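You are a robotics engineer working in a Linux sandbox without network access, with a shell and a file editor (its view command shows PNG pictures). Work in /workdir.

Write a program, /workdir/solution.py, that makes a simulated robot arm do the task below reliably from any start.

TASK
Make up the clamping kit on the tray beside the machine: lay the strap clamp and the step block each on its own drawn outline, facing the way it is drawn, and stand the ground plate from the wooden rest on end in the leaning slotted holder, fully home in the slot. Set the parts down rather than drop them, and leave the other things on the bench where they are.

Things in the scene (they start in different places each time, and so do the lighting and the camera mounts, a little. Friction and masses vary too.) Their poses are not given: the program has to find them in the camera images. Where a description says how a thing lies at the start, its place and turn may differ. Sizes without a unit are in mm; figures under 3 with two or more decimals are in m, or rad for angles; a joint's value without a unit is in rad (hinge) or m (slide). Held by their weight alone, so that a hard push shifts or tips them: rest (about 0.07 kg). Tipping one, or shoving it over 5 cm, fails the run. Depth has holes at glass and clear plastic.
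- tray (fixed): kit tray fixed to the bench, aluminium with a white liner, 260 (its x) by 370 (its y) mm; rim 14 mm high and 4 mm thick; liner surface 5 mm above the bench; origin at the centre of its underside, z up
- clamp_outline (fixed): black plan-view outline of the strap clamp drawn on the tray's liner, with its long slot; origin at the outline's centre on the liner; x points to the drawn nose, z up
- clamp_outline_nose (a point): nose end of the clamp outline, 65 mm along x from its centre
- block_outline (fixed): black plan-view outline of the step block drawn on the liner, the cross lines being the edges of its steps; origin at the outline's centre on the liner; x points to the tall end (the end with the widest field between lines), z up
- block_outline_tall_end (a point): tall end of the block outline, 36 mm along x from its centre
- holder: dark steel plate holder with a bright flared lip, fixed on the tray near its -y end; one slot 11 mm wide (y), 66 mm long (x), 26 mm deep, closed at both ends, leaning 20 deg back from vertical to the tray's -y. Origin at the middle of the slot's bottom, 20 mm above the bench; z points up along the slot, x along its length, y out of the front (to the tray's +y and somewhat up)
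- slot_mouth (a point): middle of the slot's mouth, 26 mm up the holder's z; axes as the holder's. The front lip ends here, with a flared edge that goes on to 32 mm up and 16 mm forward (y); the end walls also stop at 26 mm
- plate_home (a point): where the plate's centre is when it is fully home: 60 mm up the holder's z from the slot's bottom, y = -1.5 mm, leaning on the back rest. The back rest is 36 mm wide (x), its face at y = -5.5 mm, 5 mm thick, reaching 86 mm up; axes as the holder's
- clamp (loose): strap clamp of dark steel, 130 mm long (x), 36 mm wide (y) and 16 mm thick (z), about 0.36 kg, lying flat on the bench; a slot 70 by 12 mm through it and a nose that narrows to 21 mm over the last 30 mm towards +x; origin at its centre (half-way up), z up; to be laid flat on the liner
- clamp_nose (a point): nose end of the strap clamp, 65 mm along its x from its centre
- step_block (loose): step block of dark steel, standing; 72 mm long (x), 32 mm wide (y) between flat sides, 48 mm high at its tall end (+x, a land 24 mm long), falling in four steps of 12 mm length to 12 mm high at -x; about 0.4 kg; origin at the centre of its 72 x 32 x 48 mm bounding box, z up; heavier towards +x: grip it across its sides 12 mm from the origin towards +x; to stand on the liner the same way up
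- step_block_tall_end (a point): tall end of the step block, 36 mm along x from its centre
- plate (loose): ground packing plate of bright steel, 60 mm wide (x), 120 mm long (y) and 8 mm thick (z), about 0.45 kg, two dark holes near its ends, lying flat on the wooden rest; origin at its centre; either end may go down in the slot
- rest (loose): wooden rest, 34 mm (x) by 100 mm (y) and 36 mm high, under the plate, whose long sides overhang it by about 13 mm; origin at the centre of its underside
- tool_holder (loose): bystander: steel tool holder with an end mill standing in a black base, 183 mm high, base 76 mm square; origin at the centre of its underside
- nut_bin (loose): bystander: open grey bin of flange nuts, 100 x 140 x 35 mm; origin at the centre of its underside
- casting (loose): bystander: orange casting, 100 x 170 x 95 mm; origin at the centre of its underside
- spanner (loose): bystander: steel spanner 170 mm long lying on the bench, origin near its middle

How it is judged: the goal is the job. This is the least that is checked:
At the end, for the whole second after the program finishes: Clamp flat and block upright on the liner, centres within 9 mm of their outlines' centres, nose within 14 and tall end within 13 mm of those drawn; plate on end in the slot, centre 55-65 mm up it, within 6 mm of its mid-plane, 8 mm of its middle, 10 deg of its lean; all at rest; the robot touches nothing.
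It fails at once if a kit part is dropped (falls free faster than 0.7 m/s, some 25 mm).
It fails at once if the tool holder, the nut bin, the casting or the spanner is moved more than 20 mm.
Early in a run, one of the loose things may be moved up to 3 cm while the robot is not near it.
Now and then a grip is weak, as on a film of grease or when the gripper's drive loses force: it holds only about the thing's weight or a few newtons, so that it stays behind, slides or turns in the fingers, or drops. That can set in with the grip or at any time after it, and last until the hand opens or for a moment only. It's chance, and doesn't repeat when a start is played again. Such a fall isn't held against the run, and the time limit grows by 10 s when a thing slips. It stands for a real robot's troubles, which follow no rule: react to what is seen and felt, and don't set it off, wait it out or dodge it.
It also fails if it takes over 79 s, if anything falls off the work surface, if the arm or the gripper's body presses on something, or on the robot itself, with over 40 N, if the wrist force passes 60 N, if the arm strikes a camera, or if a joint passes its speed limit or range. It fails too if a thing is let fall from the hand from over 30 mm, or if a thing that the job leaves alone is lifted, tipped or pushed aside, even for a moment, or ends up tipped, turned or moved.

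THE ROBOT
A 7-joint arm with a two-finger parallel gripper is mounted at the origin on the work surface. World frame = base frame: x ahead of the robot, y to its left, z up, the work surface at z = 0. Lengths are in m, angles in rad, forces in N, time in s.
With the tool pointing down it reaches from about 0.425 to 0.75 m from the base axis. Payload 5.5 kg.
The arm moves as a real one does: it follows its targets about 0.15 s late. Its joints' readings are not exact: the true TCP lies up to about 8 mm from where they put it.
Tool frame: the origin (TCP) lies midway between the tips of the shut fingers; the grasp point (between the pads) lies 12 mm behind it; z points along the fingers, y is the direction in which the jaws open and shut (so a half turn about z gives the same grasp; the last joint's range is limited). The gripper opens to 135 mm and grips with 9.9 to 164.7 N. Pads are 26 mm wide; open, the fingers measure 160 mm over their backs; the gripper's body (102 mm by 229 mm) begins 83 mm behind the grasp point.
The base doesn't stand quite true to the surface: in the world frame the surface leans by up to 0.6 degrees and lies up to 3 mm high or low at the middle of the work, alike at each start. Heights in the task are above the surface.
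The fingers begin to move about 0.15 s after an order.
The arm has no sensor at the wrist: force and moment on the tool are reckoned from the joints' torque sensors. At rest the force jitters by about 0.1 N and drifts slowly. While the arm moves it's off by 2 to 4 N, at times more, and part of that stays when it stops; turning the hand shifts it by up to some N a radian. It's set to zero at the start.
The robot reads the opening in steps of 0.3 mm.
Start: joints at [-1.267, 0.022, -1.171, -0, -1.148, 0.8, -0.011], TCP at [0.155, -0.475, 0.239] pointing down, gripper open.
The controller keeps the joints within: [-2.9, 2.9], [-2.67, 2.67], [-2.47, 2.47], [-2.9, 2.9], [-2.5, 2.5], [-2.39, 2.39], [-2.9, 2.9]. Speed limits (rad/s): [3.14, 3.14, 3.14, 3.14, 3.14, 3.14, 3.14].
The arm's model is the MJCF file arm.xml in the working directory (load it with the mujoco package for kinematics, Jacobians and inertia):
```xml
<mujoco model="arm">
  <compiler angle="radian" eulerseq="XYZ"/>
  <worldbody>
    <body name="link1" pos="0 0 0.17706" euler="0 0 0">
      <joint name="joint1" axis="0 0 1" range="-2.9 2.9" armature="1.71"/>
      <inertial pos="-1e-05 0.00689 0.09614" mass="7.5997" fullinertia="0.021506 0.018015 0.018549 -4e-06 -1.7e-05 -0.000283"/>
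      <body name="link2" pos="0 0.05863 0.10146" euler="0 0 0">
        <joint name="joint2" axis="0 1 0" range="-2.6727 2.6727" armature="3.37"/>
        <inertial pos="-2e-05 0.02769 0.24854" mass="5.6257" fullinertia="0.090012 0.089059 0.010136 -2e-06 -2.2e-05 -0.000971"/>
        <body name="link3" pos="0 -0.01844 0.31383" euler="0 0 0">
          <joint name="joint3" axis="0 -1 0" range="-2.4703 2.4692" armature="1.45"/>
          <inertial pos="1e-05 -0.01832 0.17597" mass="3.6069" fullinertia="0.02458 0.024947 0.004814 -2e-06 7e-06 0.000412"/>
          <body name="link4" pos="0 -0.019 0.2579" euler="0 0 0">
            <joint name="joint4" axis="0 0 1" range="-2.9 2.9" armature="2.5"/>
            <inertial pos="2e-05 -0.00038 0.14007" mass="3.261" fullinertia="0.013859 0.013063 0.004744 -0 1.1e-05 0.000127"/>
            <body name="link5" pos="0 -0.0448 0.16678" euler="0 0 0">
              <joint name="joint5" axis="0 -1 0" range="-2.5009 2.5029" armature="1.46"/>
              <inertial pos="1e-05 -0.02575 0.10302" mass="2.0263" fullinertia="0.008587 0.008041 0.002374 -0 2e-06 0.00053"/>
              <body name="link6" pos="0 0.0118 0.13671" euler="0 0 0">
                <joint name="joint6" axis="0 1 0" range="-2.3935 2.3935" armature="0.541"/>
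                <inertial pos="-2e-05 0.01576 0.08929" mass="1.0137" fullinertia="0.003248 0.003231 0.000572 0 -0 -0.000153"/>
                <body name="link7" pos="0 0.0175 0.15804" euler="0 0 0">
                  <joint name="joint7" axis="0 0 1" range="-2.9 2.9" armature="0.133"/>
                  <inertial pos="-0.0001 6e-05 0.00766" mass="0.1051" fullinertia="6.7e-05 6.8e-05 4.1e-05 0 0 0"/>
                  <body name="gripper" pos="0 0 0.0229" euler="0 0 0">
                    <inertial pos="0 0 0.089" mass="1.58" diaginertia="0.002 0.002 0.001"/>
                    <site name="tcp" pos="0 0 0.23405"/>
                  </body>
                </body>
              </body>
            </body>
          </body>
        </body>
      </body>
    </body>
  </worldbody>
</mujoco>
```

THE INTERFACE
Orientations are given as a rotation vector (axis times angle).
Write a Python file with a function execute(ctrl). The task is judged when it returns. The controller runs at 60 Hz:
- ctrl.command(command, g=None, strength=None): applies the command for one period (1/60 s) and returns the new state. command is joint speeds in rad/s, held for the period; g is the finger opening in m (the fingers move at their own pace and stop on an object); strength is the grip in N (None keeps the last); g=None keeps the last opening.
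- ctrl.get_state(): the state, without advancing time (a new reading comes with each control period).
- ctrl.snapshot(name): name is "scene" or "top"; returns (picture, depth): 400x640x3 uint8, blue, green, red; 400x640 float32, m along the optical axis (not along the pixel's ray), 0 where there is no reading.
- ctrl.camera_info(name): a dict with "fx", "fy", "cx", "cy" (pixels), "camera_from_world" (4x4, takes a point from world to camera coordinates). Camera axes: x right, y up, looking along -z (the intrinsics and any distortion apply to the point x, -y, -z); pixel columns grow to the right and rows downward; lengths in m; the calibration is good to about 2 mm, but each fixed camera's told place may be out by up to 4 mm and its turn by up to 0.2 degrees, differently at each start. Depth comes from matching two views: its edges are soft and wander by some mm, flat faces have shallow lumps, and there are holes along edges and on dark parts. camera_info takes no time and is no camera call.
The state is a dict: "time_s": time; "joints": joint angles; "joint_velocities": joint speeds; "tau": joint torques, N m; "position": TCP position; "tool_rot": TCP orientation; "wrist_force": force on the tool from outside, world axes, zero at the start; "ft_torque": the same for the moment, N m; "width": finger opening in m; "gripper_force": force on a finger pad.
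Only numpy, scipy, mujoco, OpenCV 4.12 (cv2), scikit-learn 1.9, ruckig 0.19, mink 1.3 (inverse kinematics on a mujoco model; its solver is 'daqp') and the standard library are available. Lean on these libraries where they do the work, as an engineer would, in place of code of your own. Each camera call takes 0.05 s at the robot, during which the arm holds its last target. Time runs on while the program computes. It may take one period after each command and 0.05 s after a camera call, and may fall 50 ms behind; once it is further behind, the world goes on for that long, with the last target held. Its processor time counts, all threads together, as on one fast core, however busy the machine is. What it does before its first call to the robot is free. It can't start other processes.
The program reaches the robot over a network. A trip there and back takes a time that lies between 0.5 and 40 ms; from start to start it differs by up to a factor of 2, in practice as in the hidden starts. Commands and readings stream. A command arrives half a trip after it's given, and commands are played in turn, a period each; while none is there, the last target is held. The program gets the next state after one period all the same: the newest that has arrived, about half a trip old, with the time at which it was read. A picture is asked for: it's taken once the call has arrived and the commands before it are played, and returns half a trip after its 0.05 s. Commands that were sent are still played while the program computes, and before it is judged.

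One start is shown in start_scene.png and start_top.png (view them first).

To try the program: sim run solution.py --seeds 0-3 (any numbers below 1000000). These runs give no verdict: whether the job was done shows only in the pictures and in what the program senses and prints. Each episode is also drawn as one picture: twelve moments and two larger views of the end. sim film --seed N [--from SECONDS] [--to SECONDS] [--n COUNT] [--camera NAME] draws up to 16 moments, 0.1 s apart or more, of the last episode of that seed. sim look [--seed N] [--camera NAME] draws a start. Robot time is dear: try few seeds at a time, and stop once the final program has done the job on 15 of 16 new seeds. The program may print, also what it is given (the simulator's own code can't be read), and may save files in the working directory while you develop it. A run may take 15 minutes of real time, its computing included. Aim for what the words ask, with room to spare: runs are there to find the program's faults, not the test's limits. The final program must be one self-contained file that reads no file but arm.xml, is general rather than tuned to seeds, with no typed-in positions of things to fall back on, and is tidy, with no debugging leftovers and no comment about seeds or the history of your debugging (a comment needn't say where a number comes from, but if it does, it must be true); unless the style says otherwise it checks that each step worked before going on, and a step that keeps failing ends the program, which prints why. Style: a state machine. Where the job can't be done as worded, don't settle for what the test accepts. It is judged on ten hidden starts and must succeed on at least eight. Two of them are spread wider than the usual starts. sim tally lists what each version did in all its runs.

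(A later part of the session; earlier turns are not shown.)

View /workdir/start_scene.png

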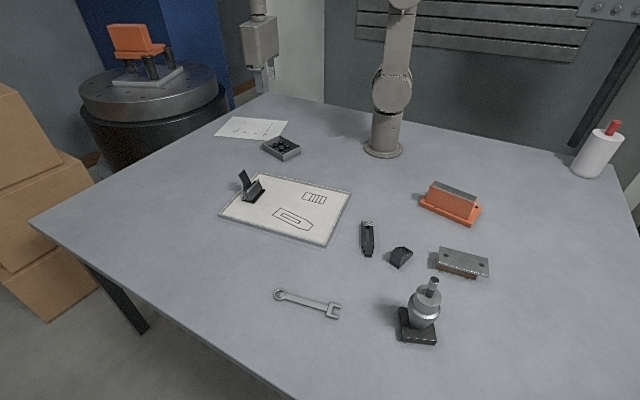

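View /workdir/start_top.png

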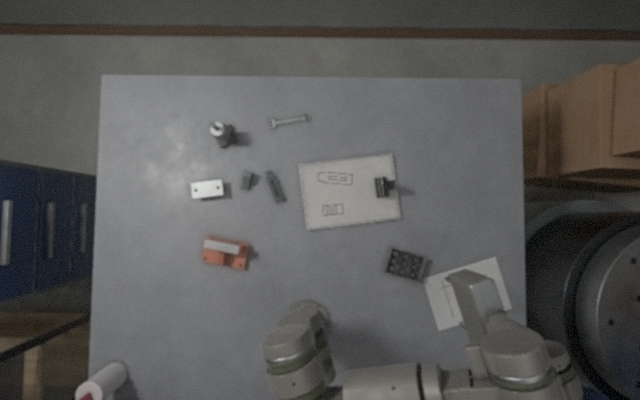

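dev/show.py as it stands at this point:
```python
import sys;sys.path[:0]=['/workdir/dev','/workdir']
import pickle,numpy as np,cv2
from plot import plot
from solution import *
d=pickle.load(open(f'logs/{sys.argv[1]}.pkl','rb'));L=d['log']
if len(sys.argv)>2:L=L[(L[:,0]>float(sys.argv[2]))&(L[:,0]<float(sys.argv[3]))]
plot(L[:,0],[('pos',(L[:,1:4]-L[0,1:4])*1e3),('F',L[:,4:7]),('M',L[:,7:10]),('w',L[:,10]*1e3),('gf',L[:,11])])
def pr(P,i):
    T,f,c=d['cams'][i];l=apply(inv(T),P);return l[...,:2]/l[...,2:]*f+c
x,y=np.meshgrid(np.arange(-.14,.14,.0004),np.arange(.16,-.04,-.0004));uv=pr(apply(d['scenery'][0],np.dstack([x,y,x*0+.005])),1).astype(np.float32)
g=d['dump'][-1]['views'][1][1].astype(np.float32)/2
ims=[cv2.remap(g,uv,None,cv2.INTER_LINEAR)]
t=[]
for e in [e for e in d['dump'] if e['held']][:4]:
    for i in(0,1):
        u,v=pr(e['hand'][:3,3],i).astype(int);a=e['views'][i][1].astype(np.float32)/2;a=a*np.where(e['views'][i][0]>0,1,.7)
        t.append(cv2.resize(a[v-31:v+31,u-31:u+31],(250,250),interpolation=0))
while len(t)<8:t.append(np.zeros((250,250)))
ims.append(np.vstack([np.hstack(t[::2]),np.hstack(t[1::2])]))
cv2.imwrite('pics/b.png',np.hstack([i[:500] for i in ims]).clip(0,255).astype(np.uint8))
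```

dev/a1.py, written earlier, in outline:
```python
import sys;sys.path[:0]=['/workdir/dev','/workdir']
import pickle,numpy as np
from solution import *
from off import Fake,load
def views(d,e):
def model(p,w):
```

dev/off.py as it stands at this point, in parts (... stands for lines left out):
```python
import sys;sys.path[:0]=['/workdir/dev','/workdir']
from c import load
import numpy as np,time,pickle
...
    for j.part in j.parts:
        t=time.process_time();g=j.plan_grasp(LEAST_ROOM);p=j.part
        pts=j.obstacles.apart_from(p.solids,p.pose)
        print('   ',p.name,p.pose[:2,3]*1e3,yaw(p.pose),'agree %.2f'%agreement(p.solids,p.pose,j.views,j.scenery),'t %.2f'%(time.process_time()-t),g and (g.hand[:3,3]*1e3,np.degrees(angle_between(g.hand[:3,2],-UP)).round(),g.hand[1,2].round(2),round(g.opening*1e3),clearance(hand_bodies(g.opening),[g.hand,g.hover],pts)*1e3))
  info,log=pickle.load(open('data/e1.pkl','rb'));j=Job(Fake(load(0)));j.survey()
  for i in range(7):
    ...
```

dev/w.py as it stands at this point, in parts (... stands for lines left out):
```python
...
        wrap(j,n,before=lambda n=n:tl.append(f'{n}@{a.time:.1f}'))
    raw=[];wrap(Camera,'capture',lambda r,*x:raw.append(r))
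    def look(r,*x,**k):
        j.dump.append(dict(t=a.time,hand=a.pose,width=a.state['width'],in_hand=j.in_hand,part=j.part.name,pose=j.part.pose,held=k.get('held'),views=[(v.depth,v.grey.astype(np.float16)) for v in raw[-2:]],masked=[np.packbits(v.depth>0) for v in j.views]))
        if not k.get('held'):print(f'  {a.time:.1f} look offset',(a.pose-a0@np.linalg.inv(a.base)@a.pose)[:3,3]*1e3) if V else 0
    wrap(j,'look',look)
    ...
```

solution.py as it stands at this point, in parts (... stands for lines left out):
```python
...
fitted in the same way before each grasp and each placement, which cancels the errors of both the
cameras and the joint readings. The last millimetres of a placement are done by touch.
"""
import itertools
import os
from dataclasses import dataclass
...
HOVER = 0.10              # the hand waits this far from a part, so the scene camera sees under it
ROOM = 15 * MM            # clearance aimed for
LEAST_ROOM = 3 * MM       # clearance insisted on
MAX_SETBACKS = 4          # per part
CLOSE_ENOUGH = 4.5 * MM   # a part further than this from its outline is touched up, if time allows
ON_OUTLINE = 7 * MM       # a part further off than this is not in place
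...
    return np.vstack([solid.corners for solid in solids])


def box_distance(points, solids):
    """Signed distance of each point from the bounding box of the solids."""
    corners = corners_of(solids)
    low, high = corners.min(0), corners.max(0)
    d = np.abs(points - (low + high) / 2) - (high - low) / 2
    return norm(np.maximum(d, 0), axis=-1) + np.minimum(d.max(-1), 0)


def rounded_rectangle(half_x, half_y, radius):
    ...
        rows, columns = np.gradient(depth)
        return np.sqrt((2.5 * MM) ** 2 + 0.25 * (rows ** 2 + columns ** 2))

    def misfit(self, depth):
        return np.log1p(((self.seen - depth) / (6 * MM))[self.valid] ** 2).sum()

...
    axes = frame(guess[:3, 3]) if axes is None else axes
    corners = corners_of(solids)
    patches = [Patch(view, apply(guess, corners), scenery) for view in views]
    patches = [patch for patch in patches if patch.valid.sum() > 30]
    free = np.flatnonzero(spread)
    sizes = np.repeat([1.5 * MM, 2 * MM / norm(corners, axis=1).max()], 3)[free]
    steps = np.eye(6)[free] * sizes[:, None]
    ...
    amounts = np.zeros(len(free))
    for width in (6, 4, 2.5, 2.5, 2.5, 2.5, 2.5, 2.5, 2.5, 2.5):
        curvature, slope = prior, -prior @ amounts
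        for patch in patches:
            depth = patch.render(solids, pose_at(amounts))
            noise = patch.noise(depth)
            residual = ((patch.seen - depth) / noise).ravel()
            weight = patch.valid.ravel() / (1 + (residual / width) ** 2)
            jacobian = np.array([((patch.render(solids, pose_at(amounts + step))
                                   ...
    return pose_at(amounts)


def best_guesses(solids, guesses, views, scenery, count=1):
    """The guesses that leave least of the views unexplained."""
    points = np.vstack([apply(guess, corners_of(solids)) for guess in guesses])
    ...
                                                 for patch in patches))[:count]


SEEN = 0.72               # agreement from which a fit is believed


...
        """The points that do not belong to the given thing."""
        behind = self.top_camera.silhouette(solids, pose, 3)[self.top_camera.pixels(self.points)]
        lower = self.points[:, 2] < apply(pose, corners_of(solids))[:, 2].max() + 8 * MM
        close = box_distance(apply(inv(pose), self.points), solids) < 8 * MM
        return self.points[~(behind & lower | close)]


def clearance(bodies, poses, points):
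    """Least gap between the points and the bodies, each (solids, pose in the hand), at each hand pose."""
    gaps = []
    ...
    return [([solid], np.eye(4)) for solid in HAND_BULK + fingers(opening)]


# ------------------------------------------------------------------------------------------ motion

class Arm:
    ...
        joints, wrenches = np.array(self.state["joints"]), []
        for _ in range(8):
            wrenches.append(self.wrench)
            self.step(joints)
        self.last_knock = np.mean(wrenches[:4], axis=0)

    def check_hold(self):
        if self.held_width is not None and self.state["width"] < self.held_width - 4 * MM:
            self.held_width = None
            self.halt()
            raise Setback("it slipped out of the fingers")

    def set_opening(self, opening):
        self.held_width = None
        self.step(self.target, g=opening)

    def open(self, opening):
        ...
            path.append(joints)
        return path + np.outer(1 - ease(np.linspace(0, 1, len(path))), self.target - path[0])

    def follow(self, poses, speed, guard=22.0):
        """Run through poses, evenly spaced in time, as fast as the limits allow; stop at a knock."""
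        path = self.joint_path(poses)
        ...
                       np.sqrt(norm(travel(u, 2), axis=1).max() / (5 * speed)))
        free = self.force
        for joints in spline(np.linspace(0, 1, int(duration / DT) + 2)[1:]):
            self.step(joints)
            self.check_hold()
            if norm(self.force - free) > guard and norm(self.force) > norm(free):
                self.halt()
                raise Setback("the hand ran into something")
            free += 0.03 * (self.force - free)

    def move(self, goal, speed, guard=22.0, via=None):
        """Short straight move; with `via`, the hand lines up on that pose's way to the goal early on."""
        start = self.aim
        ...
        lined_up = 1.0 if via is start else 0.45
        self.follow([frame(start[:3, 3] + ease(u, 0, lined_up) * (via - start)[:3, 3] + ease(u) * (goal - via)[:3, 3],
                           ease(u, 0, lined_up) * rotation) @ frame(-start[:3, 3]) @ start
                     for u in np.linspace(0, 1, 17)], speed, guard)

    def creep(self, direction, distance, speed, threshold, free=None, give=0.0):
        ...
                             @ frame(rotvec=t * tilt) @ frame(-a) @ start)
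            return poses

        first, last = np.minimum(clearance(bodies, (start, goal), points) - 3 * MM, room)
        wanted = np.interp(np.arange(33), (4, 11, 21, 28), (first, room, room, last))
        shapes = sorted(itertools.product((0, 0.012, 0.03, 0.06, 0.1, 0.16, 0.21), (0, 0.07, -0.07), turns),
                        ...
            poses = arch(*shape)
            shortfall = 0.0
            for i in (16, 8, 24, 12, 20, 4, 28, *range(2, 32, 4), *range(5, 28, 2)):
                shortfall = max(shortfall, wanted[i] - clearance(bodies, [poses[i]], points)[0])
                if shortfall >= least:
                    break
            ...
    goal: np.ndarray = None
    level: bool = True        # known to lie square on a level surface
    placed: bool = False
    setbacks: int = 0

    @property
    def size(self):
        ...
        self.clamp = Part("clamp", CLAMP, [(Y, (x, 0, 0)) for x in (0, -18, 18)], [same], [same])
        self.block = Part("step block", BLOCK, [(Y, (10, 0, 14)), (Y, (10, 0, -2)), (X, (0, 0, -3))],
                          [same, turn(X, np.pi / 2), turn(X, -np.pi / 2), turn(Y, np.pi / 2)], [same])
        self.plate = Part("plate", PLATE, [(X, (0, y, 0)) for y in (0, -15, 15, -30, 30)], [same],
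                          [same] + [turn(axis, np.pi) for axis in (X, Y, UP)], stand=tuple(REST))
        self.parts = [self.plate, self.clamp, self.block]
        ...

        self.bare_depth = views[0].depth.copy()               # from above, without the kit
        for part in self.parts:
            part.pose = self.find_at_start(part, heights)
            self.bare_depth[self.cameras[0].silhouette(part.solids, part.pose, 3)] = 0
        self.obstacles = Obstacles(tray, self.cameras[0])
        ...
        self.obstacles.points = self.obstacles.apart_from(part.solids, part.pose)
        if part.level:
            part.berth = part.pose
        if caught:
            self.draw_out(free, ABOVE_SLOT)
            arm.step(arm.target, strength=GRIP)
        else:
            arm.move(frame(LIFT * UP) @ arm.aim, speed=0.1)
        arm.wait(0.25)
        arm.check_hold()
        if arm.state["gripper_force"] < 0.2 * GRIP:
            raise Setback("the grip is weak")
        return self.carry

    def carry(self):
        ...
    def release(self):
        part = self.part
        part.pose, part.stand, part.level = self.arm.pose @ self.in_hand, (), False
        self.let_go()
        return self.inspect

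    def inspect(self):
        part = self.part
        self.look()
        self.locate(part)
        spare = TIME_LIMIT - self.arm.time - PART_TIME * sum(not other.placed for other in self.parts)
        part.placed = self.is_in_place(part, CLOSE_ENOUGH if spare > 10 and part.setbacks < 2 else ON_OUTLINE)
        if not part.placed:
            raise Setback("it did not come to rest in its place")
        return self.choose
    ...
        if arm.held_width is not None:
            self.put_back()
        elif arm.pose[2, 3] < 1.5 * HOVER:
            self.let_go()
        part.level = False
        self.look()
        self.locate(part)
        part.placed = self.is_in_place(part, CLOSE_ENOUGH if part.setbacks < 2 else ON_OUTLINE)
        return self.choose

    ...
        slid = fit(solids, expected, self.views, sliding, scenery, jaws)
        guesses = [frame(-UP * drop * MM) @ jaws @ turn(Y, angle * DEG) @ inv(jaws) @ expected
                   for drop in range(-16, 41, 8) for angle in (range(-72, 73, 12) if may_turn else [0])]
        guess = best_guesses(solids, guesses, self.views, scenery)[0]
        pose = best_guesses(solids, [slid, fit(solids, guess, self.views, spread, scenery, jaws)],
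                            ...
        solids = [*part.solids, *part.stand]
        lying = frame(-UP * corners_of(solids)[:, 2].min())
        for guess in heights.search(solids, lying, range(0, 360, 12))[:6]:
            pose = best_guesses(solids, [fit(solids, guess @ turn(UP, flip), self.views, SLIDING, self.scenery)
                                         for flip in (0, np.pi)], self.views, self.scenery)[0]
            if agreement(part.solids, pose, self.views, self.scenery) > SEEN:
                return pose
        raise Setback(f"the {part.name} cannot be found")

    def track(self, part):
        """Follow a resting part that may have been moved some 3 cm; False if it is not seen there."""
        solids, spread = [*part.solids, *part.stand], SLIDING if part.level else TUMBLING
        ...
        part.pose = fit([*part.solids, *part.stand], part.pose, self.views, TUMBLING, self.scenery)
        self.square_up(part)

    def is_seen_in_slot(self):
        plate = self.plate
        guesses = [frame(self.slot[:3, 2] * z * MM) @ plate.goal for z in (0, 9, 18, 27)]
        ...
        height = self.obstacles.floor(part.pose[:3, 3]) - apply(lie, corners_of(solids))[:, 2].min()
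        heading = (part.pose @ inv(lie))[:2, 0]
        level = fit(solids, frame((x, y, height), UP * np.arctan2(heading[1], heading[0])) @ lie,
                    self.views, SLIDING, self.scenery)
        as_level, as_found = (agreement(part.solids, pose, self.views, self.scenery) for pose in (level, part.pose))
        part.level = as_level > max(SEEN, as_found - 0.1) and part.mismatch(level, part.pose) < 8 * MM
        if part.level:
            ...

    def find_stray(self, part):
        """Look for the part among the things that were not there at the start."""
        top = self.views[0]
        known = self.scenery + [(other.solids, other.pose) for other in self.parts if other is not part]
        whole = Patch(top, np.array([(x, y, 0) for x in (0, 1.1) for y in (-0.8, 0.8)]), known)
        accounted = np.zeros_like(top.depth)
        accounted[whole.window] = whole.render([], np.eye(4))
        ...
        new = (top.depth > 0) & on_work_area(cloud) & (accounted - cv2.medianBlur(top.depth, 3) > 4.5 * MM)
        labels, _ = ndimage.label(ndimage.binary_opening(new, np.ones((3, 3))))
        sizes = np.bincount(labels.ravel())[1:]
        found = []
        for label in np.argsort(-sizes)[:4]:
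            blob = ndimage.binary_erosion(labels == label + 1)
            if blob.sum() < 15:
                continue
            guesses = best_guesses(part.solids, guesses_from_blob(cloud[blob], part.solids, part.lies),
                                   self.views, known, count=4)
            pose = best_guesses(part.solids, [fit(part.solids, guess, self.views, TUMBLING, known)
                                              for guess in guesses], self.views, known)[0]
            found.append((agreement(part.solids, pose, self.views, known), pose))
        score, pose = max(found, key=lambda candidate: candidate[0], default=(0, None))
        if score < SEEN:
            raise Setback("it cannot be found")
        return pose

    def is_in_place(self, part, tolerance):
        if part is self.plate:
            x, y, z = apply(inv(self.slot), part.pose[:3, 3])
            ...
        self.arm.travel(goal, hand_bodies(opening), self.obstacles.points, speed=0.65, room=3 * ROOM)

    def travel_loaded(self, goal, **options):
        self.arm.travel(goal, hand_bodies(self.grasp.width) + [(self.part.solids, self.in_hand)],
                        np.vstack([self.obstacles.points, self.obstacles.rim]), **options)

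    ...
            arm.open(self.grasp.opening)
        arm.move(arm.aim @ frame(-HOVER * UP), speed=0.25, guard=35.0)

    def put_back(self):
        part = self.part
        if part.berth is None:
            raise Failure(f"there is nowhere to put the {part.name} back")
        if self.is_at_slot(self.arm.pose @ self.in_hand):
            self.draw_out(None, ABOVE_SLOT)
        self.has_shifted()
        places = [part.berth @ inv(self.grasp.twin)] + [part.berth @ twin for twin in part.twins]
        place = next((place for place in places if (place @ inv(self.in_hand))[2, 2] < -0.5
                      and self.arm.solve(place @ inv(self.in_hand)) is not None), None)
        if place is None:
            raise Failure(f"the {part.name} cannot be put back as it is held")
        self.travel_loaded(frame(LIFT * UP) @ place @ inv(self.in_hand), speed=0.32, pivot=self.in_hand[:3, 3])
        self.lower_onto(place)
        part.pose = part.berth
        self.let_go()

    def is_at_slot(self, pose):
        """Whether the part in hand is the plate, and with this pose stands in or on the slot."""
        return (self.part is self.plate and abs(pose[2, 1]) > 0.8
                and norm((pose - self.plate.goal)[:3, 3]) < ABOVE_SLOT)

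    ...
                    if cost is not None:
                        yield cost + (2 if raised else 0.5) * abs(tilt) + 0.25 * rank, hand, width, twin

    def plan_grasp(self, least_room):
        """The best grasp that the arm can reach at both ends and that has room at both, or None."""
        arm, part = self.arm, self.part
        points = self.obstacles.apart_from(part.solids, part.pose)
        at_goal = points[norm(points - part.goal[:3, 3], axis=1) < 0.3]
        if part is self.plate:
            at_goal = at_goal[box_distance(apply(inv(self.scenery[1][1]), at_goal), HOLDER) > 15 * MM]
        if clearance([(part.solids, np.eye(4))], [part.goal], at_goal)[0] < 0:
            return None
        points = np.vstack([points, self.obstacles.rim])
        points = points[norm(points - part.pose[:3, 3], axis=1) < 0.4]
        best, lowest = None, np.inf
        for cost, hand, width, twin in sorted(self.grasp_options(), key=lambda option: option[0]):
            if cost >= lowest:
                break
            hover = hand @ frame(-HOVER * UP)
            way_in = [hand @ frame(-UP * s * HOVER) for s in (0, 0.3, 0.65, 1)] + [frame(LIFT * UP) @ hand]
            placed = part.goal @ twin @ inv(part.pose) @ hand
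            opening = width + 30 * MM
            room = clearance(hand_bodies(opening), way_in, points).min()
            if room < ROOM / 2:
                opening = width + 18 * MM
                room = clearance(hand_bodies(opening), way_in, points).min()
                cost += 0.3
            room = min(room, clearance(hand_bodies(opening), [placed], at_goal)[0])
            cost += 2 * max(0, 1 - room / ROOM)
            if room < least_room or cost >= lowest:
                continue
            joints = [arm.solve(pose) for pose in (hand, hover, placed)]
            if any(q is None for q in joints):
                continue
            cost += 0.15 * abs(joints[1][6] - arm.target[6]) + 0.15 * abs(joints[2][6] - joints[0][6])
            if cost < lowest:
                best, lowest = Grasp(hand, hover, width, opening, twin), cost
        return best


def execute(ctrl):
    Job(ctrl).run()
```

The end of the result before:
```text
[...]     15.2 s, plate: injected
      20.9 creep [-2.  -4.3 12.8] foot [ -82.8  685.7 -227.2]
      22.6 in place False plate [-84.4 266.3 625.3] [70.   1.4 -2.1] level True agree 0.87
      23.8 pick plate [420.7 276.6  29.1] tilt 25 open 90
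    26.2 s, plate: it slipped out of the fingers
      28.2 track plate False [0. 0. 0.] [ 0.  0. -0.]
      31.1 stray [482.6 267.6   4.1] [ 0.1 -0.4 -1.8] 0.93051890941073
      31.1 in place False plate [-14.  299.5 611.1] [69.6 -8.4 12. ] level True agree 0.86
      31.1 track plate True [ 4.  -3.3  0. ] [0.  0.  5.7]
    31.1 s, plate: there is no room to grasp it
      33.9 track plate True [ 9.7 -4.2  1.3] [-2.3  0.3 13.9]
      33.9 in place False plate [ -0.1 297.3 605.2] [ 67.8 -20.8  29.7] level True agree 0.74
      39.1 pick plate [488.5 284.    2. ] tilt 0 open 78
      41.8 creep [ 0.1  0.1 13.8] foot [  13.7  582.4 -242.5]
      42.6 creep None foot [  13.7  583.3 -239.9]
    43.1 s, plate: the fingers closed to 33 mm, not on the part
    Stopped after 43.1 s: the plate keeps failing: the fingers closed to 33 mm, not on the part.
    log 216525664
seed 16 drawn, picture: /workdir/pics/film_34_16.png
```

```bash
cd /workdir; python3 dev/show.py 216525664 23 29; sim film --seed 16 --from 25.3 --to 27.6 --n 12; sim film --seed 14 --from 8.5 --to 12 --n 8; sim film --seed 15 --from 10.3 --to 13 --n 8
```

View /workdir/pics/a.png

View /workdir/pics/film_34_16.png

View /workdir/pics/film_32_14.png

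```text
picture: /workdir/pics/part_2_16.png
picture: /workdir/pics/part_3_14.png
picture: /workdir/pics/part_4_15.png
```

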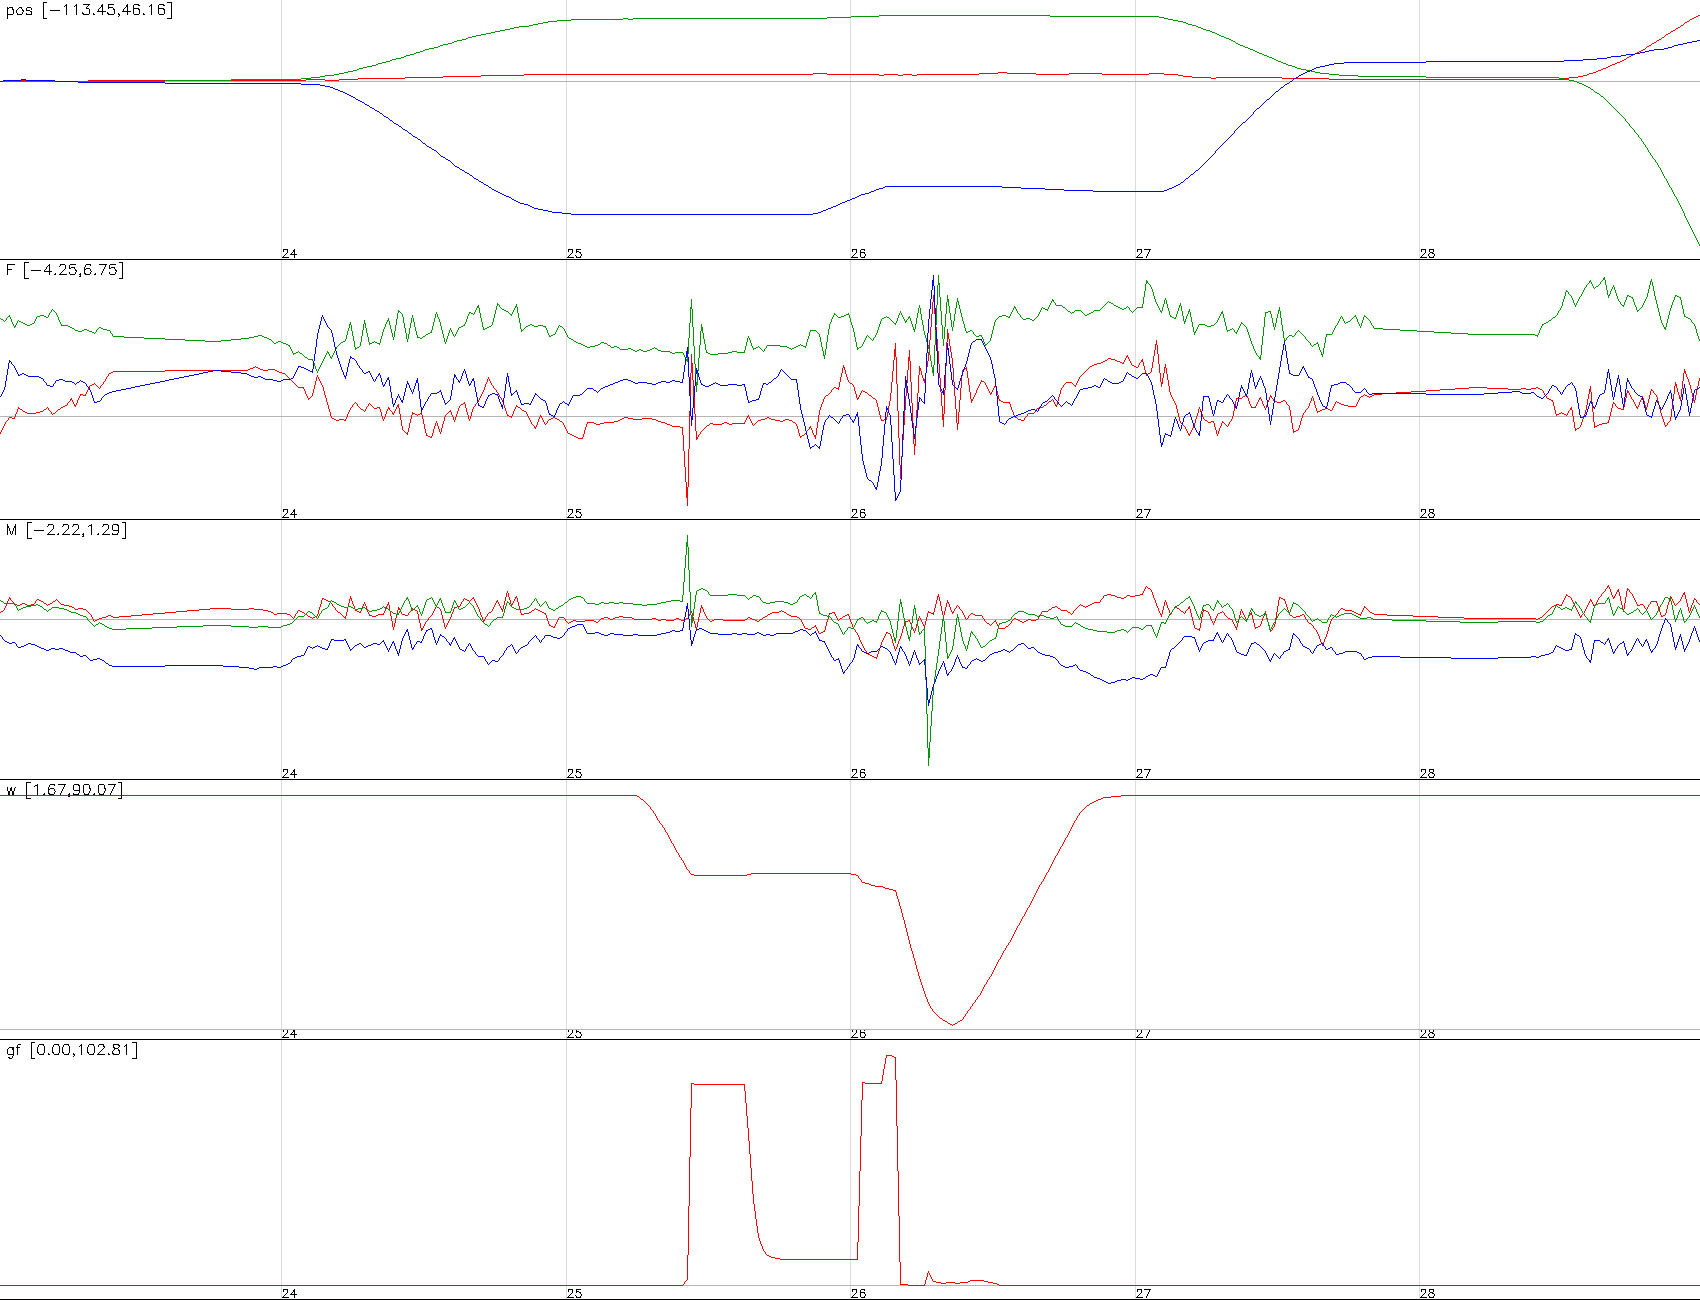

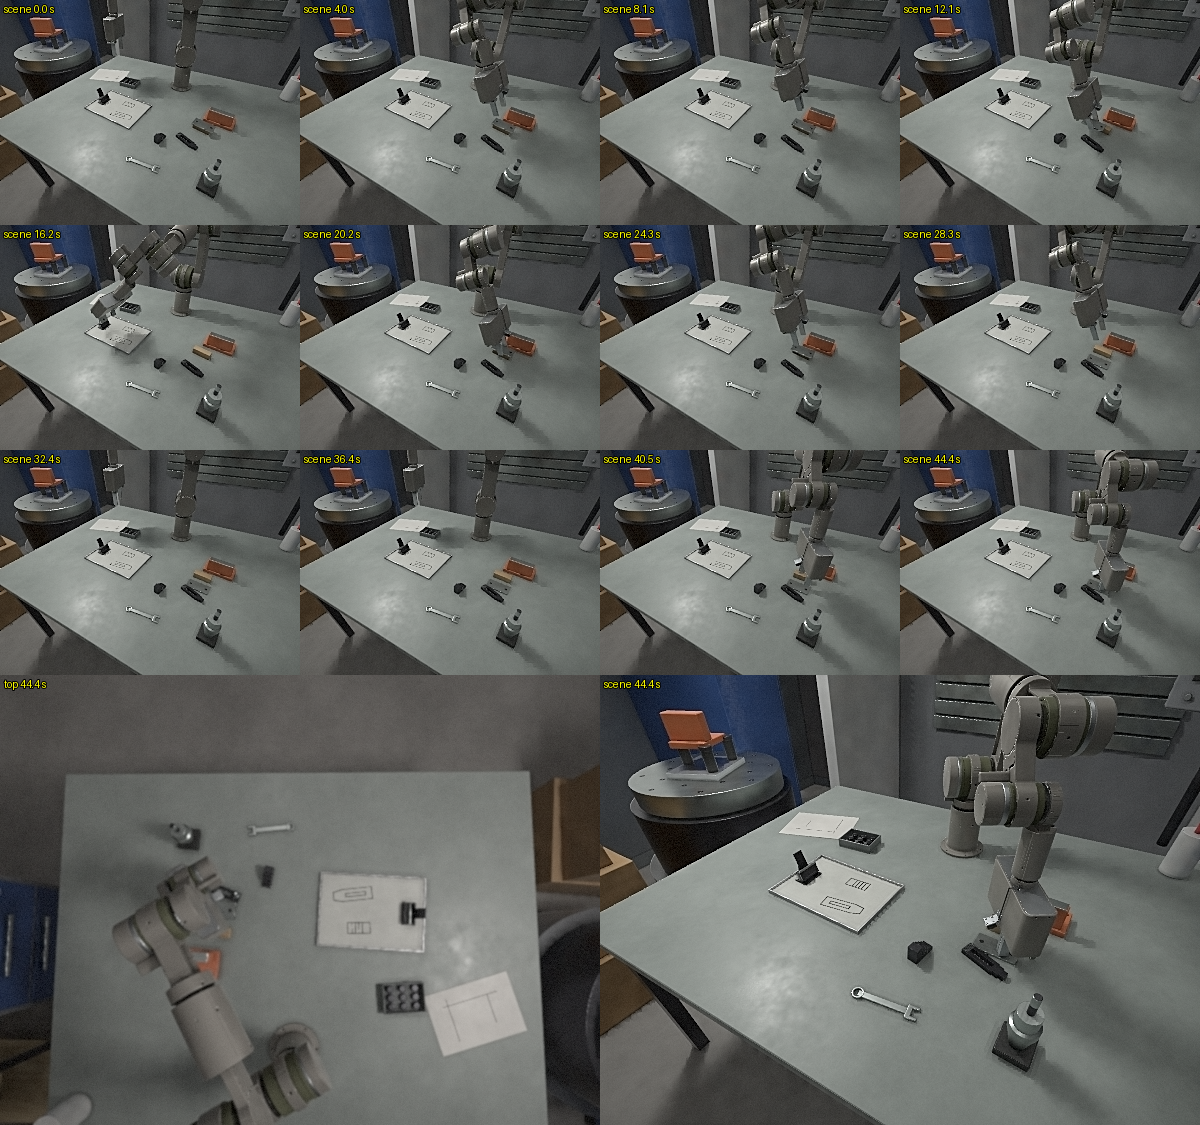

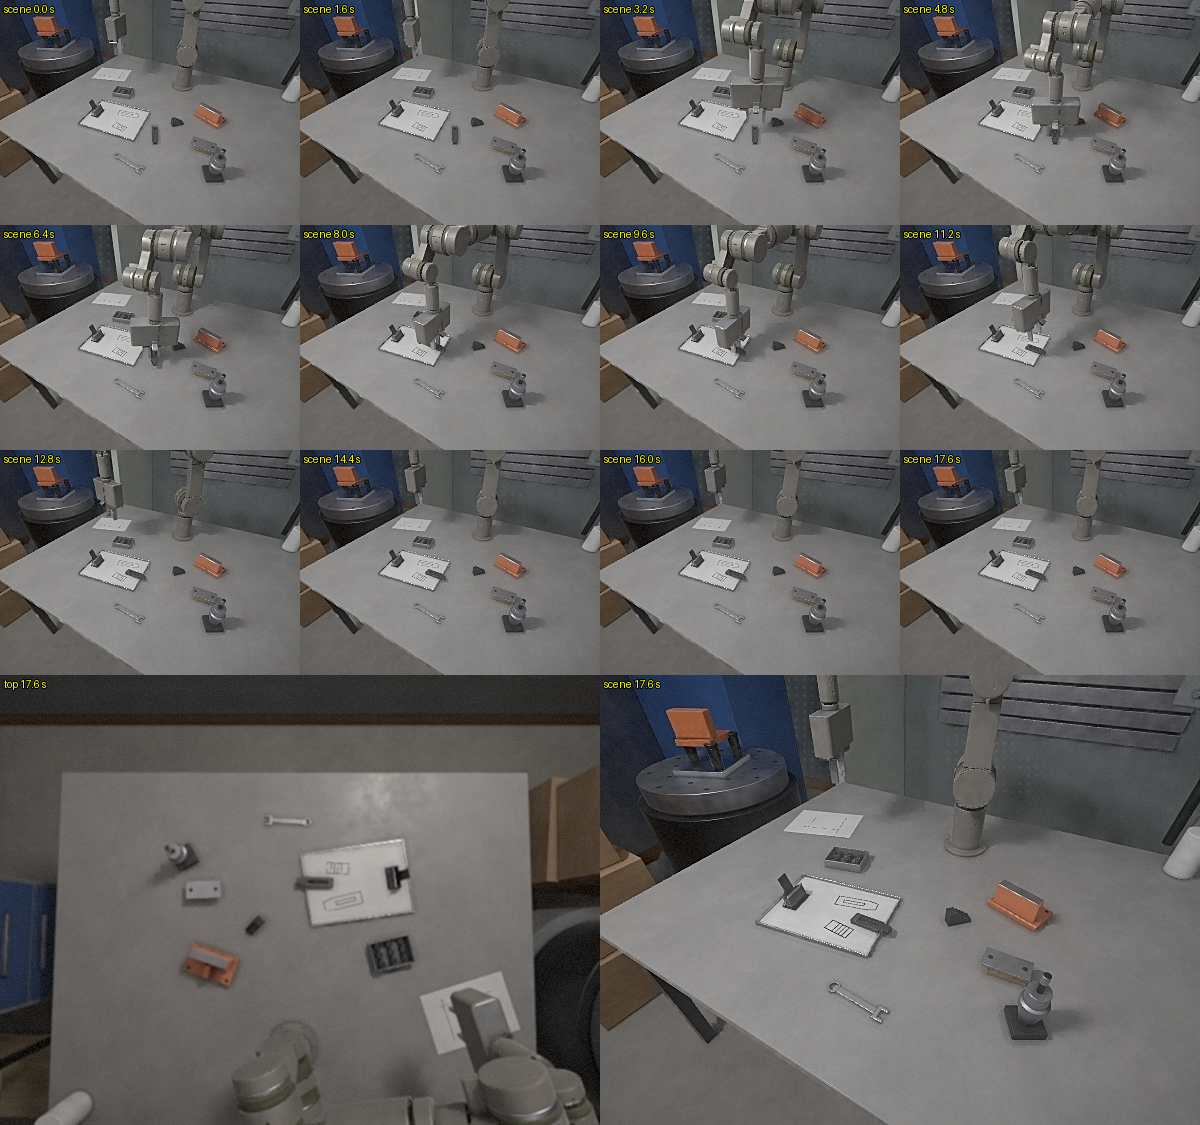

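```bash
cd /workdir; python3 - <<'E'
s=open('solution.py').read()
def rep(a,b,n=1):
    global s
    assert s.count(a)==n,(a,s.count(a))
    s=s.replace(a,b)
def between(a,b,new):
    global s
    i=s.index(a);j=s.index(b,i) if b else len(s)
    s=s[:i]+new+s[j:]
rep("MAX_SETBACKS = 4 ","MAX_SETBACKS = 6 ")
# faster clearance
rep('''def box_distance(points, solids):
    """Signed distance of each point from the bounding box of the solids."""
    corners = corners_of(solids)
    low, high = corners.min(0), corners.max(0)
    d = np.abs(points - (low + high) / 2) - (high - low) / 2
    return norm(np.maximum(d, 0), axis=-1) + np.minimum(d.max(-1), 0)
''','''class Bounds:
    """The bounding box of some solids that have the given pose."""

    def __init__(self, solids, pose=np.eye(4)):
        corners = corners_of(solids)
        self.half = np.ptp(corners, axis=0)[:, None] / 2
        self.inverse = inv(pose @ frame((corners.min(0) + corners.max(0)) / 2))

    def distance(self, points):
        """Signed distance of each point from the box."""
        d = np.abs(self.inverse[:3, :3] @ points.T + self.inverse[:3, 3:]) - self.half
        return np.sqrt((np.maximum(d, 0) ** 2).sum(0)) + np.minimum(d.max(0), 0)
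''')
rep("box_distance(apply(inv(pose), self.points), solids) < 8 * MM","Bounds(solids, pose).distance(self.points) < 8 * MM")
between("def clearance(","# ------------------------------------------------------------------------------------------ motion",'''def clearance(bodies, hand, points):
    """Least gap (up to 5 cm) between the points and the bodies, which are Bounds in the hand's frame."""
    local = apply(inv(hand), points)
    local = local[(np.abs(local[:, 0]) < 0.13) & (np.abs(local[:, 1]) < 0.17)]
    return min(body.distance(local).min(initial=0.05) for body in bodies)


@functools.cache
def hand_bodies(opening):
    return tuple(Bounds([solid]) for solid in HAND_BULK + fingers(opening))


''')
rep("import itertools","import functools\nimport itertools")
rep("np.minimum(clearance(bodies, (start, goal), points) - 3 * MM, room)","(min(clearance(bodies, pose, points) - 3 * MM, room) for pose in (start, goal))")
rep("clearance(bodies, [poses[i]], points)[0]","clearance(bodies, poses[i], points)")
rep("hand_bodies(self.grasp.width) + [(self.part.solids, self.in_hand)]","(*hand_bodies(self.grasp.width), Bounds(self.part.solids, self.in_hand))")
between("    def plan_grasp","def execute",'''    def plan_grasp(self, least_room):
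        """The best grasp that the arm can reach at both ends and that has room at both, or None."""
        arm, part = self.arm, self.part
        points = self.obstacles.apart_from(part.solids, part.pose)
        at_goal = points[norm(points - part.goal[:3, 3], axis=1) < 0.3]
        if part is self.plate:
            at_goal = at_goal[Bounds(*self.scenery[1]).distance(at_goal) > 15 * MM]
        if clearance([Bounds(part.solids)], part.goal, at_goal) < 0:
            return None
        points = np.vstack([points, self.obstacles.rim])
        points = points[norm(points - part.pose[:3, 3], axis=1) < 0.35]
        best, lowest = None, np.inf
        for cost, hand, width, twin in sorted(self.grasp_options(), key=lambda option: option[0]):
            if cost >= lowest:
                break
            for opening, penalty in ((width + 30 * MM, 0), (width + 16 * MM, 0.3)):
                room = clearance(hand_bodies(opening), hand, points)
                if room > ROOM / 2:
                    break
            if room < least_room:
                continue
            hover, placed = hand @ frame(-HOVER * UP), part.goal @ twin @ inv(part.pose) @ hand
            way = [hand @ frame(-0.3 * HOVER * UP), hand @ frame(-0.65 * HOVER * UP), hover, frame(LIFT * UP) @ hand]
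            room = min(room, clearance(hand_bodies(opening), placed, at_goal),
                       *(clearance(hand_bodies(opening), pose, points) for pose in way))
            cost += penalty + 2 * max(0, 1 - room / ROOM)
            if room < least_room or cost >= lowest:
                continue
            joints = [arm.solve(pose) for pose in (hand, hover, placed)]
            if any(q is None for q in joints):
                continue
            cost += 0.15 * abs(joints[1][6] - arm.target[6]) + 0.15 * abs(joints[2][6] - joints[0][6])
            if cost < lowest:
                best, lowest = Grasp(hand, hover, width, opening, twin), cost
        return best


''')
rep("for y in (0, -15, 15, -30, 30)]","for y in (0, -15, 15, -30, 30, -42, 42)]")
# taller neighbours are left out of fits
rep('''    def misfit(self, depth):''','''    def ignore_above(self, height):
        """Leave out taller things, whose soft edges would pass for something lower."""
        rays = self.camera.rays[self.window] @ self.camera.pose[2, :3].astype(np.float32)
        self.valid &= ~dilate(self.valid & (self.camera.pose[2, 3] + rays * self.seen > height), 2)

    def misfit(self, depth):''')
rep('''    patches = [patch for patch in patches if patch.valid.sum() > 30]
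''','''    for patch in patches:
        patch.ignore_above(apply(guess, corners)[:, 2].max() + 14 * MM)
    patches = [patch for patch in patches if patch.valid.sum() > 30]
''')
between("def best_guesses","SEEN = 0.72",'''def gains(solids, poses, views, scenery):
    """How much better the views are explained with the solids at each pose than without them."""
    points = np.vstack([apply(pose, corners_of(solids)) for pose in poses])
    patches = [Patch(view, points, scenery) for view in views]
    without = sum(patch.misfit(patch.render([], poses[0])) for patch in patches)
    return np.array([without - sum(patch.misfit(patch.render(solids, pose)) for patch in patches)
                     for pose in poses])


def ranked(solids, poses, views, scenery):
    return [poses[i] for i in np.argsort(-gains(solids, poses, views, scenery))]


''')
s=s.replace("best_guesses(","ranked(")
# weak grip reaction
rep('''            raise Setback("it slipped out of the fingers")
''','''            raise Setback("it slipped out of the fingers")
        if self.state["gripper_force"] < least_grip:
            self.halt()
            raise Setback("the grip has gone weak")
''')
rep("def check_hold(self):","def check_hold(self, least_grip=-np.inf):")
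rep("def follow(self, poses, speed, guard=22.0):","def follow(self, poses, speed, guard=22.0, least_grip=-np.inf):")
rep('''            self.step(joints)
            self.check_hold()
            if norm''','''            self.step(joints)
            self.check_hold(least_grip)
            if norm''')
rep("def move(self, goal, speed, guard=22.0, via=None):","def move(self, goal, speed, via=None, **limits):")
rep("for u in np.linspace(0, 1, 17)], speed, guard)","for u in np.linspace(0, 1, 17)], speed, **limits)")
between("        if caught:\n            self.draw_out","        return self.carry",'''        if caught:
            self.draw_out(free, ABOVE_SLOT)
            arm.step(arm.target, strength=GRIP)
        else:
            arm.move(frame(LIFT * UP) @ arm.aim, speed=0.07, least_grip=GRIP / 2)
        for _ in range(15):                                   # the arm runs late
            arm.step(arm.target)
            arm.check_hold(0 if caught else GRIP / 2)
''')
between("    def put_back","    def is_at_slot",'''    def put_back(self):
        arm, part = self.arm, self.part
        lifted = (arm.pose - self.grasp.hand)[:3, 3]
        if norm(lifted[:2]) < 8 * MM and lifted[2] < LIFT + 5 * MM:
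            arm.creep(-UP, lifted[2], speed=0.025, threshold=6.0)
        else:
            if self.is_at_slot(arm.pose @ self.in_hand):
                self.draw_out(None, ABOVE_SLOT)
            self.has_shifted()
            places = [part.berth @ twin for twin in (inv(self.grasp.twin), *part.twins)]
            place = next((place for place in places if (place @ inv(self.in_hand))[2, 2] < -0.5
                          and arm.solve(place @ inv(self.in_hand)) is not None), None)
            if place is None:
                raise Failure(f"the {part.name} cannot be put back as it is held")
            self.travel_loaded(frame(LIFT * UP) @ place @ inv(self.in_hand), speed=0.32, pivot=self.in_hand[:3, 3])
            self.lower_onto(place)
            part.pose = part.berth
        self.let_go()

''')
rep("part.pose = self.find_at_start(part, heights)","part.pose = part.berth = self.find_at_start(part, heights)")
# tolerance
rep('''        spare = TIME_LIMIT - self.arm.time - PART_TIME * sum(not other.placed for other in self.parts)
        part.placed = self.is_in_place(part, CLOSE_ENOUGH if spare > 10 and part.setbacks < 2 else ON_OUTLINE)
''','''        part.placed = self.is_in_place(part, self.tolerance(part))
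''')
rep("self.is_in_place(part, CLOSE_ENOUGH if part.setbacks < 2 else ON_OUTLINE)","self.is_in_place(part, self.tolerance(part))")
rep('''    def is_in_place(''','''    def tolerance(self, part):
        spare = TIME_LIMIT - self.arm.time - PART_TIME * sum(not other.placed for other in self.parts)
        return CLOSE_ENOUGH if spare > 10 and part.placings < 2 else ON_OUTLINE

    def is_in_place(''')
rep("    setbacks: int = 0\n","    placings: int = 0\n    setbacks: int = 0\n")
rep("(), False\n        self.let_go()","(), False\n        part.placings += 1\n        self.let_go()")
# other parts count as scenery
between("    def track(self","    def is_seen_in_slot",'''    def around(self, part):
        """The known things that may show behind or in front of the part."""
        return self.scenery + [(other.solids, other.pose) for other in self.parts if other is not part]

    def track(self, part):
        """Follow a resting part that may have been moved some 3 cm; False if it is not seen there."""
        solids, spread = [*part.solids, *part.stand], SLIDING if part.level else TUMBLING
        views, known, ticks = self.views, self.around(part), np.linspace(-0.03, 0.03, 7)
        guess = ranked(solids, [frame((x, y, 0)) @ part.pose for x in ticks for y in ticks], views, known)[0]
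        pose = ranked(solids, [fit(solids, start, views, spread, known) for start in (part.pose, guess)],
                      views, known)[0]
        if not self.is_believable(part, pose):
            return False
        if part.mismatch(pose, part.pose) > 5 * MM:
            self.obstacles.points = self.obstacles.apart_from(part.solids, part.pose)
            self.obstacles.update(views)
            part.pose = pose
        return True

    def is_believable(self, part, pose):
        return (apply(pose, corners_of(part.solids))[:, 2].min() > -7 * MM
                and agreement(part.solids, pose, self.views, self.around(part)) > SEEN)

    def locate(self, part):
        """Find a part that has been let go of, wherever and however it has come to lie."""
        if part is self.plate and self.is_seen_in_slot():
            return
        if not self.track(part):
            self.look_from_parking()
            if part is self.plate and self.is_seen_in_slot():
                return
            for other in self.parts:
                if other is not part and other.level:
                    self.track(other)
            part.pose, part.stand = self.find_stray(part), ()
        part.pose = fit([*part.solids, *part.stand], part.pose, self.views, TUMBLING, self.around(part))
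        self.square_up(part)

''')
rep('''                    self.views, SLIDING, self.scenery)
        as_level, as_found = (agreement(part.solids, pose, self.views, self.scenery) for pose in (level, part.pose))
''','''                    self.views, SLIDING, self.around(part))
        as_level, as_found = (agreement(part.solids, pose, self.views, self.around(part))
                              for pose in (level, part.pose))
''')
rep('''        top = self.views[0]
        known = self.scenery + [(other.solids, other.pose) for other in self.parts if other is not part]
''','''        top, known = self.views[0], self.around(part)
''')
between("        found = []\n","    def tolerance",'''        found = []
        for label in np.argsort(-sizes)[:4]:
            blob = ndimage.binary_erosion(labels == label + 1)
            if blob.sum() < 15:
                continue
            guesses = ranked(part.solids, guesses_from_blob(cloud[blob], part.solids, part.lies), self.views, known)
            found += [fit(part.solids, guess, self.views, TUMBLING, known) for guess in guesses[:4]]
        found = [pose for pose in found if self.is_believable(part, pose)]
        if not found:
            raise Setback("it cannot be found")
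        return max(found, key=lambda pose: gains(part.solids, [pose], self.views, known)[0]
                   * agreement(part.solids, pose, self.views, known) ** 4)

''')
open('solution.py','w').write(s)
s=open('dev/off.py').read()
s=s.replace("clearance(hand_bodies(g.opening),[g.hand,g.hover],pts)*1e3","round(clearance(hand_bodies(g.opening),g.hand,pts)*1e3)")
open('dev/off.py','w').write(s)
s=open('dev/w.py').read()
s=s.replace("pose=j.part.pose,","pose=j.part.pose,poses=[p.pose for p in j.parts],").replace("goals=","bare=j.bare_depth,goals=")
open('dev/w.py','w').write(s)
E
cat > dev/a2.py <<'E'
import sys;sys.path[:0]=['/workdir/dev','/workdir']
from a1 import *
import glob
SOL={'plate':PLATE,'clamp':CLAMP,'step block':BLOCK}
for f in sorted(glob.glob('logs/216[01]*.pkl'))+['logs/216373958.pkl']:
    d=pickle.load(open(f,'rb'))
    for e in d['dump']:
        if not e['held']:continue
        h=e['hand'];v=[x.without_robot(HAND_BULK[:2],h) for x in views(d,e)];so=SOL[e['part']]
        sc=list(zip((TRAY,HOLDER),d['scenery']))+[(fingers(e['width']),h)];jaws=h@frame(-PAD*UP);ex=h@e['in_hand']
        a=fit(so,ex,v,IN_THE_JAWS[:3]+(0,0,0),sc,jaws);b=fit(so,ex,v,IN_THE_JAWS,sc,jaws);r=jaws@turn(Y,12*DEG)@inv(jaws)@ex
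        c=fit(so,r,v,IN_THE_JAWS[:3]+(0,0,0),sc,jaws)
        print(f[-8:-4],'%-10s'%e['part'],(inv(h)@a-e['in_hand'])[:3,3]*1e3,'rot %5.1f'%(Rotation.from_matrix((inv(jaws)@b@inv(ex)@jaws)[:3,:3]).as_rotvec()[1]/DEG),'gain exp/slid/free/12deg',gains(so,[ex,a,b,c],v,sc).round(),'agree %.2f'%agreement(so,a,v,sc))
E
export OMP_NUM_THREADS=1 OPENBLAS_NUM_THREADS=1; python3 dev/a2.py; python3 dev/off.py | sed 's/np.float64//g;s/array//g' | cut -c1-150 | head -24
```

```text
5853 plate      [ 1.   0.6  0.4] rot  -1.6 gain exp/slid/free/12deg [ 1605.  1640.  1645.  1088.] agree 0.91
5853 plate      [ 1.2  0.5 -0.1] rot  -1.2 gain exp/slid/free/12deg [ 1334.  1388.  1401.   952.] agree 0.95
5853 clamp      [ 2.  -0.2  1.8] rot   1.1 gain exp/slid/free/12deg [ 591.  649.  648.  574.] agree 0.92
5853 step block [-1.7 -1.3  0.6] rot   0.6 gain exp/slid/free/12deg [ 1020.  1079.  1079.   986.] agree 0.98
7384 plate      [ 0.9 -1.   1.5] rot   1.6 gain exp/slid/free/12deg [ 1214.  1322.  1359.   984.] agree 0.86
7384 plate      [ 0.1 -0.5  2.6] rot   2.6 gain exp/slid/free/12deg [  918.   995.  1024.   733.] agree 0.90
7384 step block [ 0.4 -0.5 -0.6] rot  -0.7 gain exp/slid/free/12deg [ 965.  973.  975.  847.] agree 0.96
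7384 clamp      [ 1.9 -0.5  1.9] rot   0.8 gain exp/slid/free/12deg [ 751.  828.  829.  770.] agree 0.88
7976 plate      [-0.2 -0.7  1. ] rot  -1.5 gain exp/slid/free/12deg [ 1741.  1782.  1796.  1167.] agree 0.89
7976 plate      [ 0.3 -0.6  0.3] rot  -0.6 gain exp/slid/free/12deg [ 1423.  1451.  1454.   982.] agree 0.95
7976 clamp      [ 3.6  0.1  1.3] rot  -1.0 gain exp/slid/free/12deg [ 490.  551.  553.  494.] agree 0.88
7976 step block [-2.3 -1.8  1.8] rot  -2.2 gain exp/slid/free/12deg [ 496.  601.  602.  539.] agree 0.99
1469 clamp      [-2.  -0.1 -0.4] rot   0.1 gain exp/slid/free/12deg [ 1376.  1429.  1425.  1101.] agree 0.90
1469 step block [-0.1  0.1 -2. ] rot   1.2 gain exp/slid/free/12deg [ 770.  808.  810.  752.] agree 0.94
1469 step block [ 0.4 -0.2 -1.3] rot   1.5 gain exp/slid/free/12deg [ 753.  780.  793.  757.] agree 0.90
9939 plate      [ 3.3  0.7  1.6] rot   1.3 gain exp/slid/free/12deg [ 1961.  2222.  2257.  1589.] agree 0.93
9939 plate      [ 3.2 -0.3  1.6] rot   0.9 gain exp/slid/free/12deg [ 1226.  1686.  1690.  1236.] agree 0.93
9939 step block [ 3.1  1.7  1.2] rot   2.4 gain exp/slid/free/12deg [ 825.  948.  957.  898.] agree 0.98
9939 clamp      [ 5.5 -1.1  2.6] rot   2.6 gain exp/slid/free/12deg [ 355.  499.  522.  497.] agree 0.88
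1131 plate      [-0.7  0.4  2.3] rot   0.7 gain exp/slid/free/12deg [ 1083.  1092.  1098.  1032.] agree 0.96
1131 plate      [-0.3  0.2  2. ] rot   1.1 gain exp/slid/free/12deg [  984.  1014.  1022.   896.] agree 0.96
1131 plate      [ 0.4  0.3  2. ] rot   0.7 gain exp/slid/free/12deg [ 766.  805.  806.  650.] agree 0.93
3262 plate      [ 1.3  0.1  2.5] rot   0.5 gain exp/slid/free/12deg [ 1624.  1872.  1875.  1102.] agree 0.91
3262 plate      [ 2.6 -0.2  1.1] rot   0.9 gain exp/slid/free/12deg [ 1418.  1593.  1623.  1092.] agree 0.91
3262 plate      [ 2.1  0.9  1.9] rot   1.3 gain exp/slid/free/12deg [ 1111.  1237.  1266.   976.] agree 0.92
3958 step block [-0.6 -0.1  0.6] rot   0.1 gain exp/slid/free/12deg [ 1580.  1596.  1595.  1209.] agree 0.89
3958 step block [ 0.6 -0.   1.5] rot  -4.3 gain exp/slid/free/12deg [ 351.  368.  369.  362.] agree 0.99
3958 step block [ 0.6  0.3  0.2] rot   6.6 gain exp/slid/free/12deg [ 495.  495.  496.  499.] agree 0.96
3958 step block [-0.4 -0.6  0.9] rot   9.3 gain exp/slid/free/12deg [ 386.  395.  412.  415.] agree 0.89
0 t 0.46 3982 holder [  -0.2 -124.3   20. ] 0.91 [(([61.2, 73.3]), (96.0)), (([-58.1,  72.8]), (-103.0))]
    plate [383.3 377.5] 3.9 agree 0.95 t 0.13 (([383.1, 380.6,  28.4]), (15.0), (0.26), 90, 14)
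    clamp [440.4 216.5] 70.3 agree 0.95 t 0.06 (([440.4, 216.5,   4. ]), (0.0), (0.0), 66, 35)
    step block [534.5 109.9] -88.2 agree 0.96 t 0.07 (([534.8,  99.9,  26. ]), (0.0), (0.0), 62, 50)
1 t 0.47 4108 holder [   0.8 -123.8   20. ] 0.9 [(([61. , 41.6]), (88.0)), (([-62.2,  54.8]), (-88.8))]
    plate [533.1 412.8] 12.0 agree 0.92 t 0.08 (([532.1, 417.8,  29.1]), (25.0), (0.41), 90, 50)
    clamp [566.  205.1] 17.6 agree 0.93 t 0.06 (([566. , 205.1,   4. ]), (0.0), (0.0), 66, 50)
    step block [381.7 213. ] -27.2 agree 0.98 t 0.05 (([390.6, 208.4,  26. ]), (0.0), (0.0), 62, 50)
2 t 0.47 4047 holder [  -0.8 -124.7   20. ] 0.91 [(([57.9, 63.2]), (78.8)), (([-60.6,  65.7]), (-99.2))]
    plate [446.3 284.6] 171.7 agree 0.95 t 0.06 (([447. , 289.6,  29.1]), (25.0), (0.42), 90, 17)
    clamp [557.5 111.3] 89.7 agree 0.96 t 0.05 (([557.5, 111.3,   4. ]), (0.0), (0.0), 66, 50)
    step block [670.1 200.6] -55.1 agree 0.96 t 0.07 (([675.8, 192.4,  26. ]), (0.0), (0.0), 62, 50)
3 t 0.50 3917 holder [   1.  -123.4   20. ] 0.9 [(([62.9, 45. ]), (81.5)), (([-64.7,  55.5]), (-89.3))]
    plate [581.3 364.8] 8.8 agree 0.93 t 0.17 (([579.8, 374.6,  29.1]), (25.0), (-0.42), 90, 17)
    clamp [597.7 232.2] 31.3 agree 0.93 t 0.05 (([597.7, 232.2,   4. ]), (0.0), (0.0), 66, 29)
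    step block [481.5 158.1] -90.6 agree 0.97 t 0.08 (([481.4, 148.1,  26. ]), (0.0), (0.0), 62, 38)
4 t 0.48 3939 holder [   1.6 -124.5   20. ] 0.93 [(([63.6, 59.8]), (82.1)), (([-60.7,  53. ]), (-90.1))]
    plate [452.3 418. ] -0.8 agree 0.96 t 0.09 (([452.3, 421.1,  28.4]), (15.0), (0.26), 90, 15)
    clamp [489.3 229.3] 77.4 agree 0.95 t 0.12 (([486. , 214.8,   7.4]), (15.0), (0.25), 66, 18)
    step block [626.   93.9] -19.3 agree 0.96 t 0.06 (([635.4,  90.6,  26. ]), (0.0), (0.0), 62, 21)
5 t 0.46 3939 holder [   0.7 -123.6   20. ] 0.88 [(([-66. ,  53.9]), (78.6)), (([55.4, 75.3]), (-97.0))]
    plate [454.5 331.1] -172.7 agree 0.92 t 0.13 (([454.1, 334.2,  28.4]), (15.0), (0.26), 90, 16)
    clamp [654.6  81. ] 41.3 agree 0.99 t 0.05 (([654.6,  81. ,   4. ]), (0.0), (0.0), 66, 50)
    step block [533.  193.3] -40.6 agree 0.94 t 0.07 (([540.6, 186.8,  26. ]), (0.0), (0.0), 62, 50)
```

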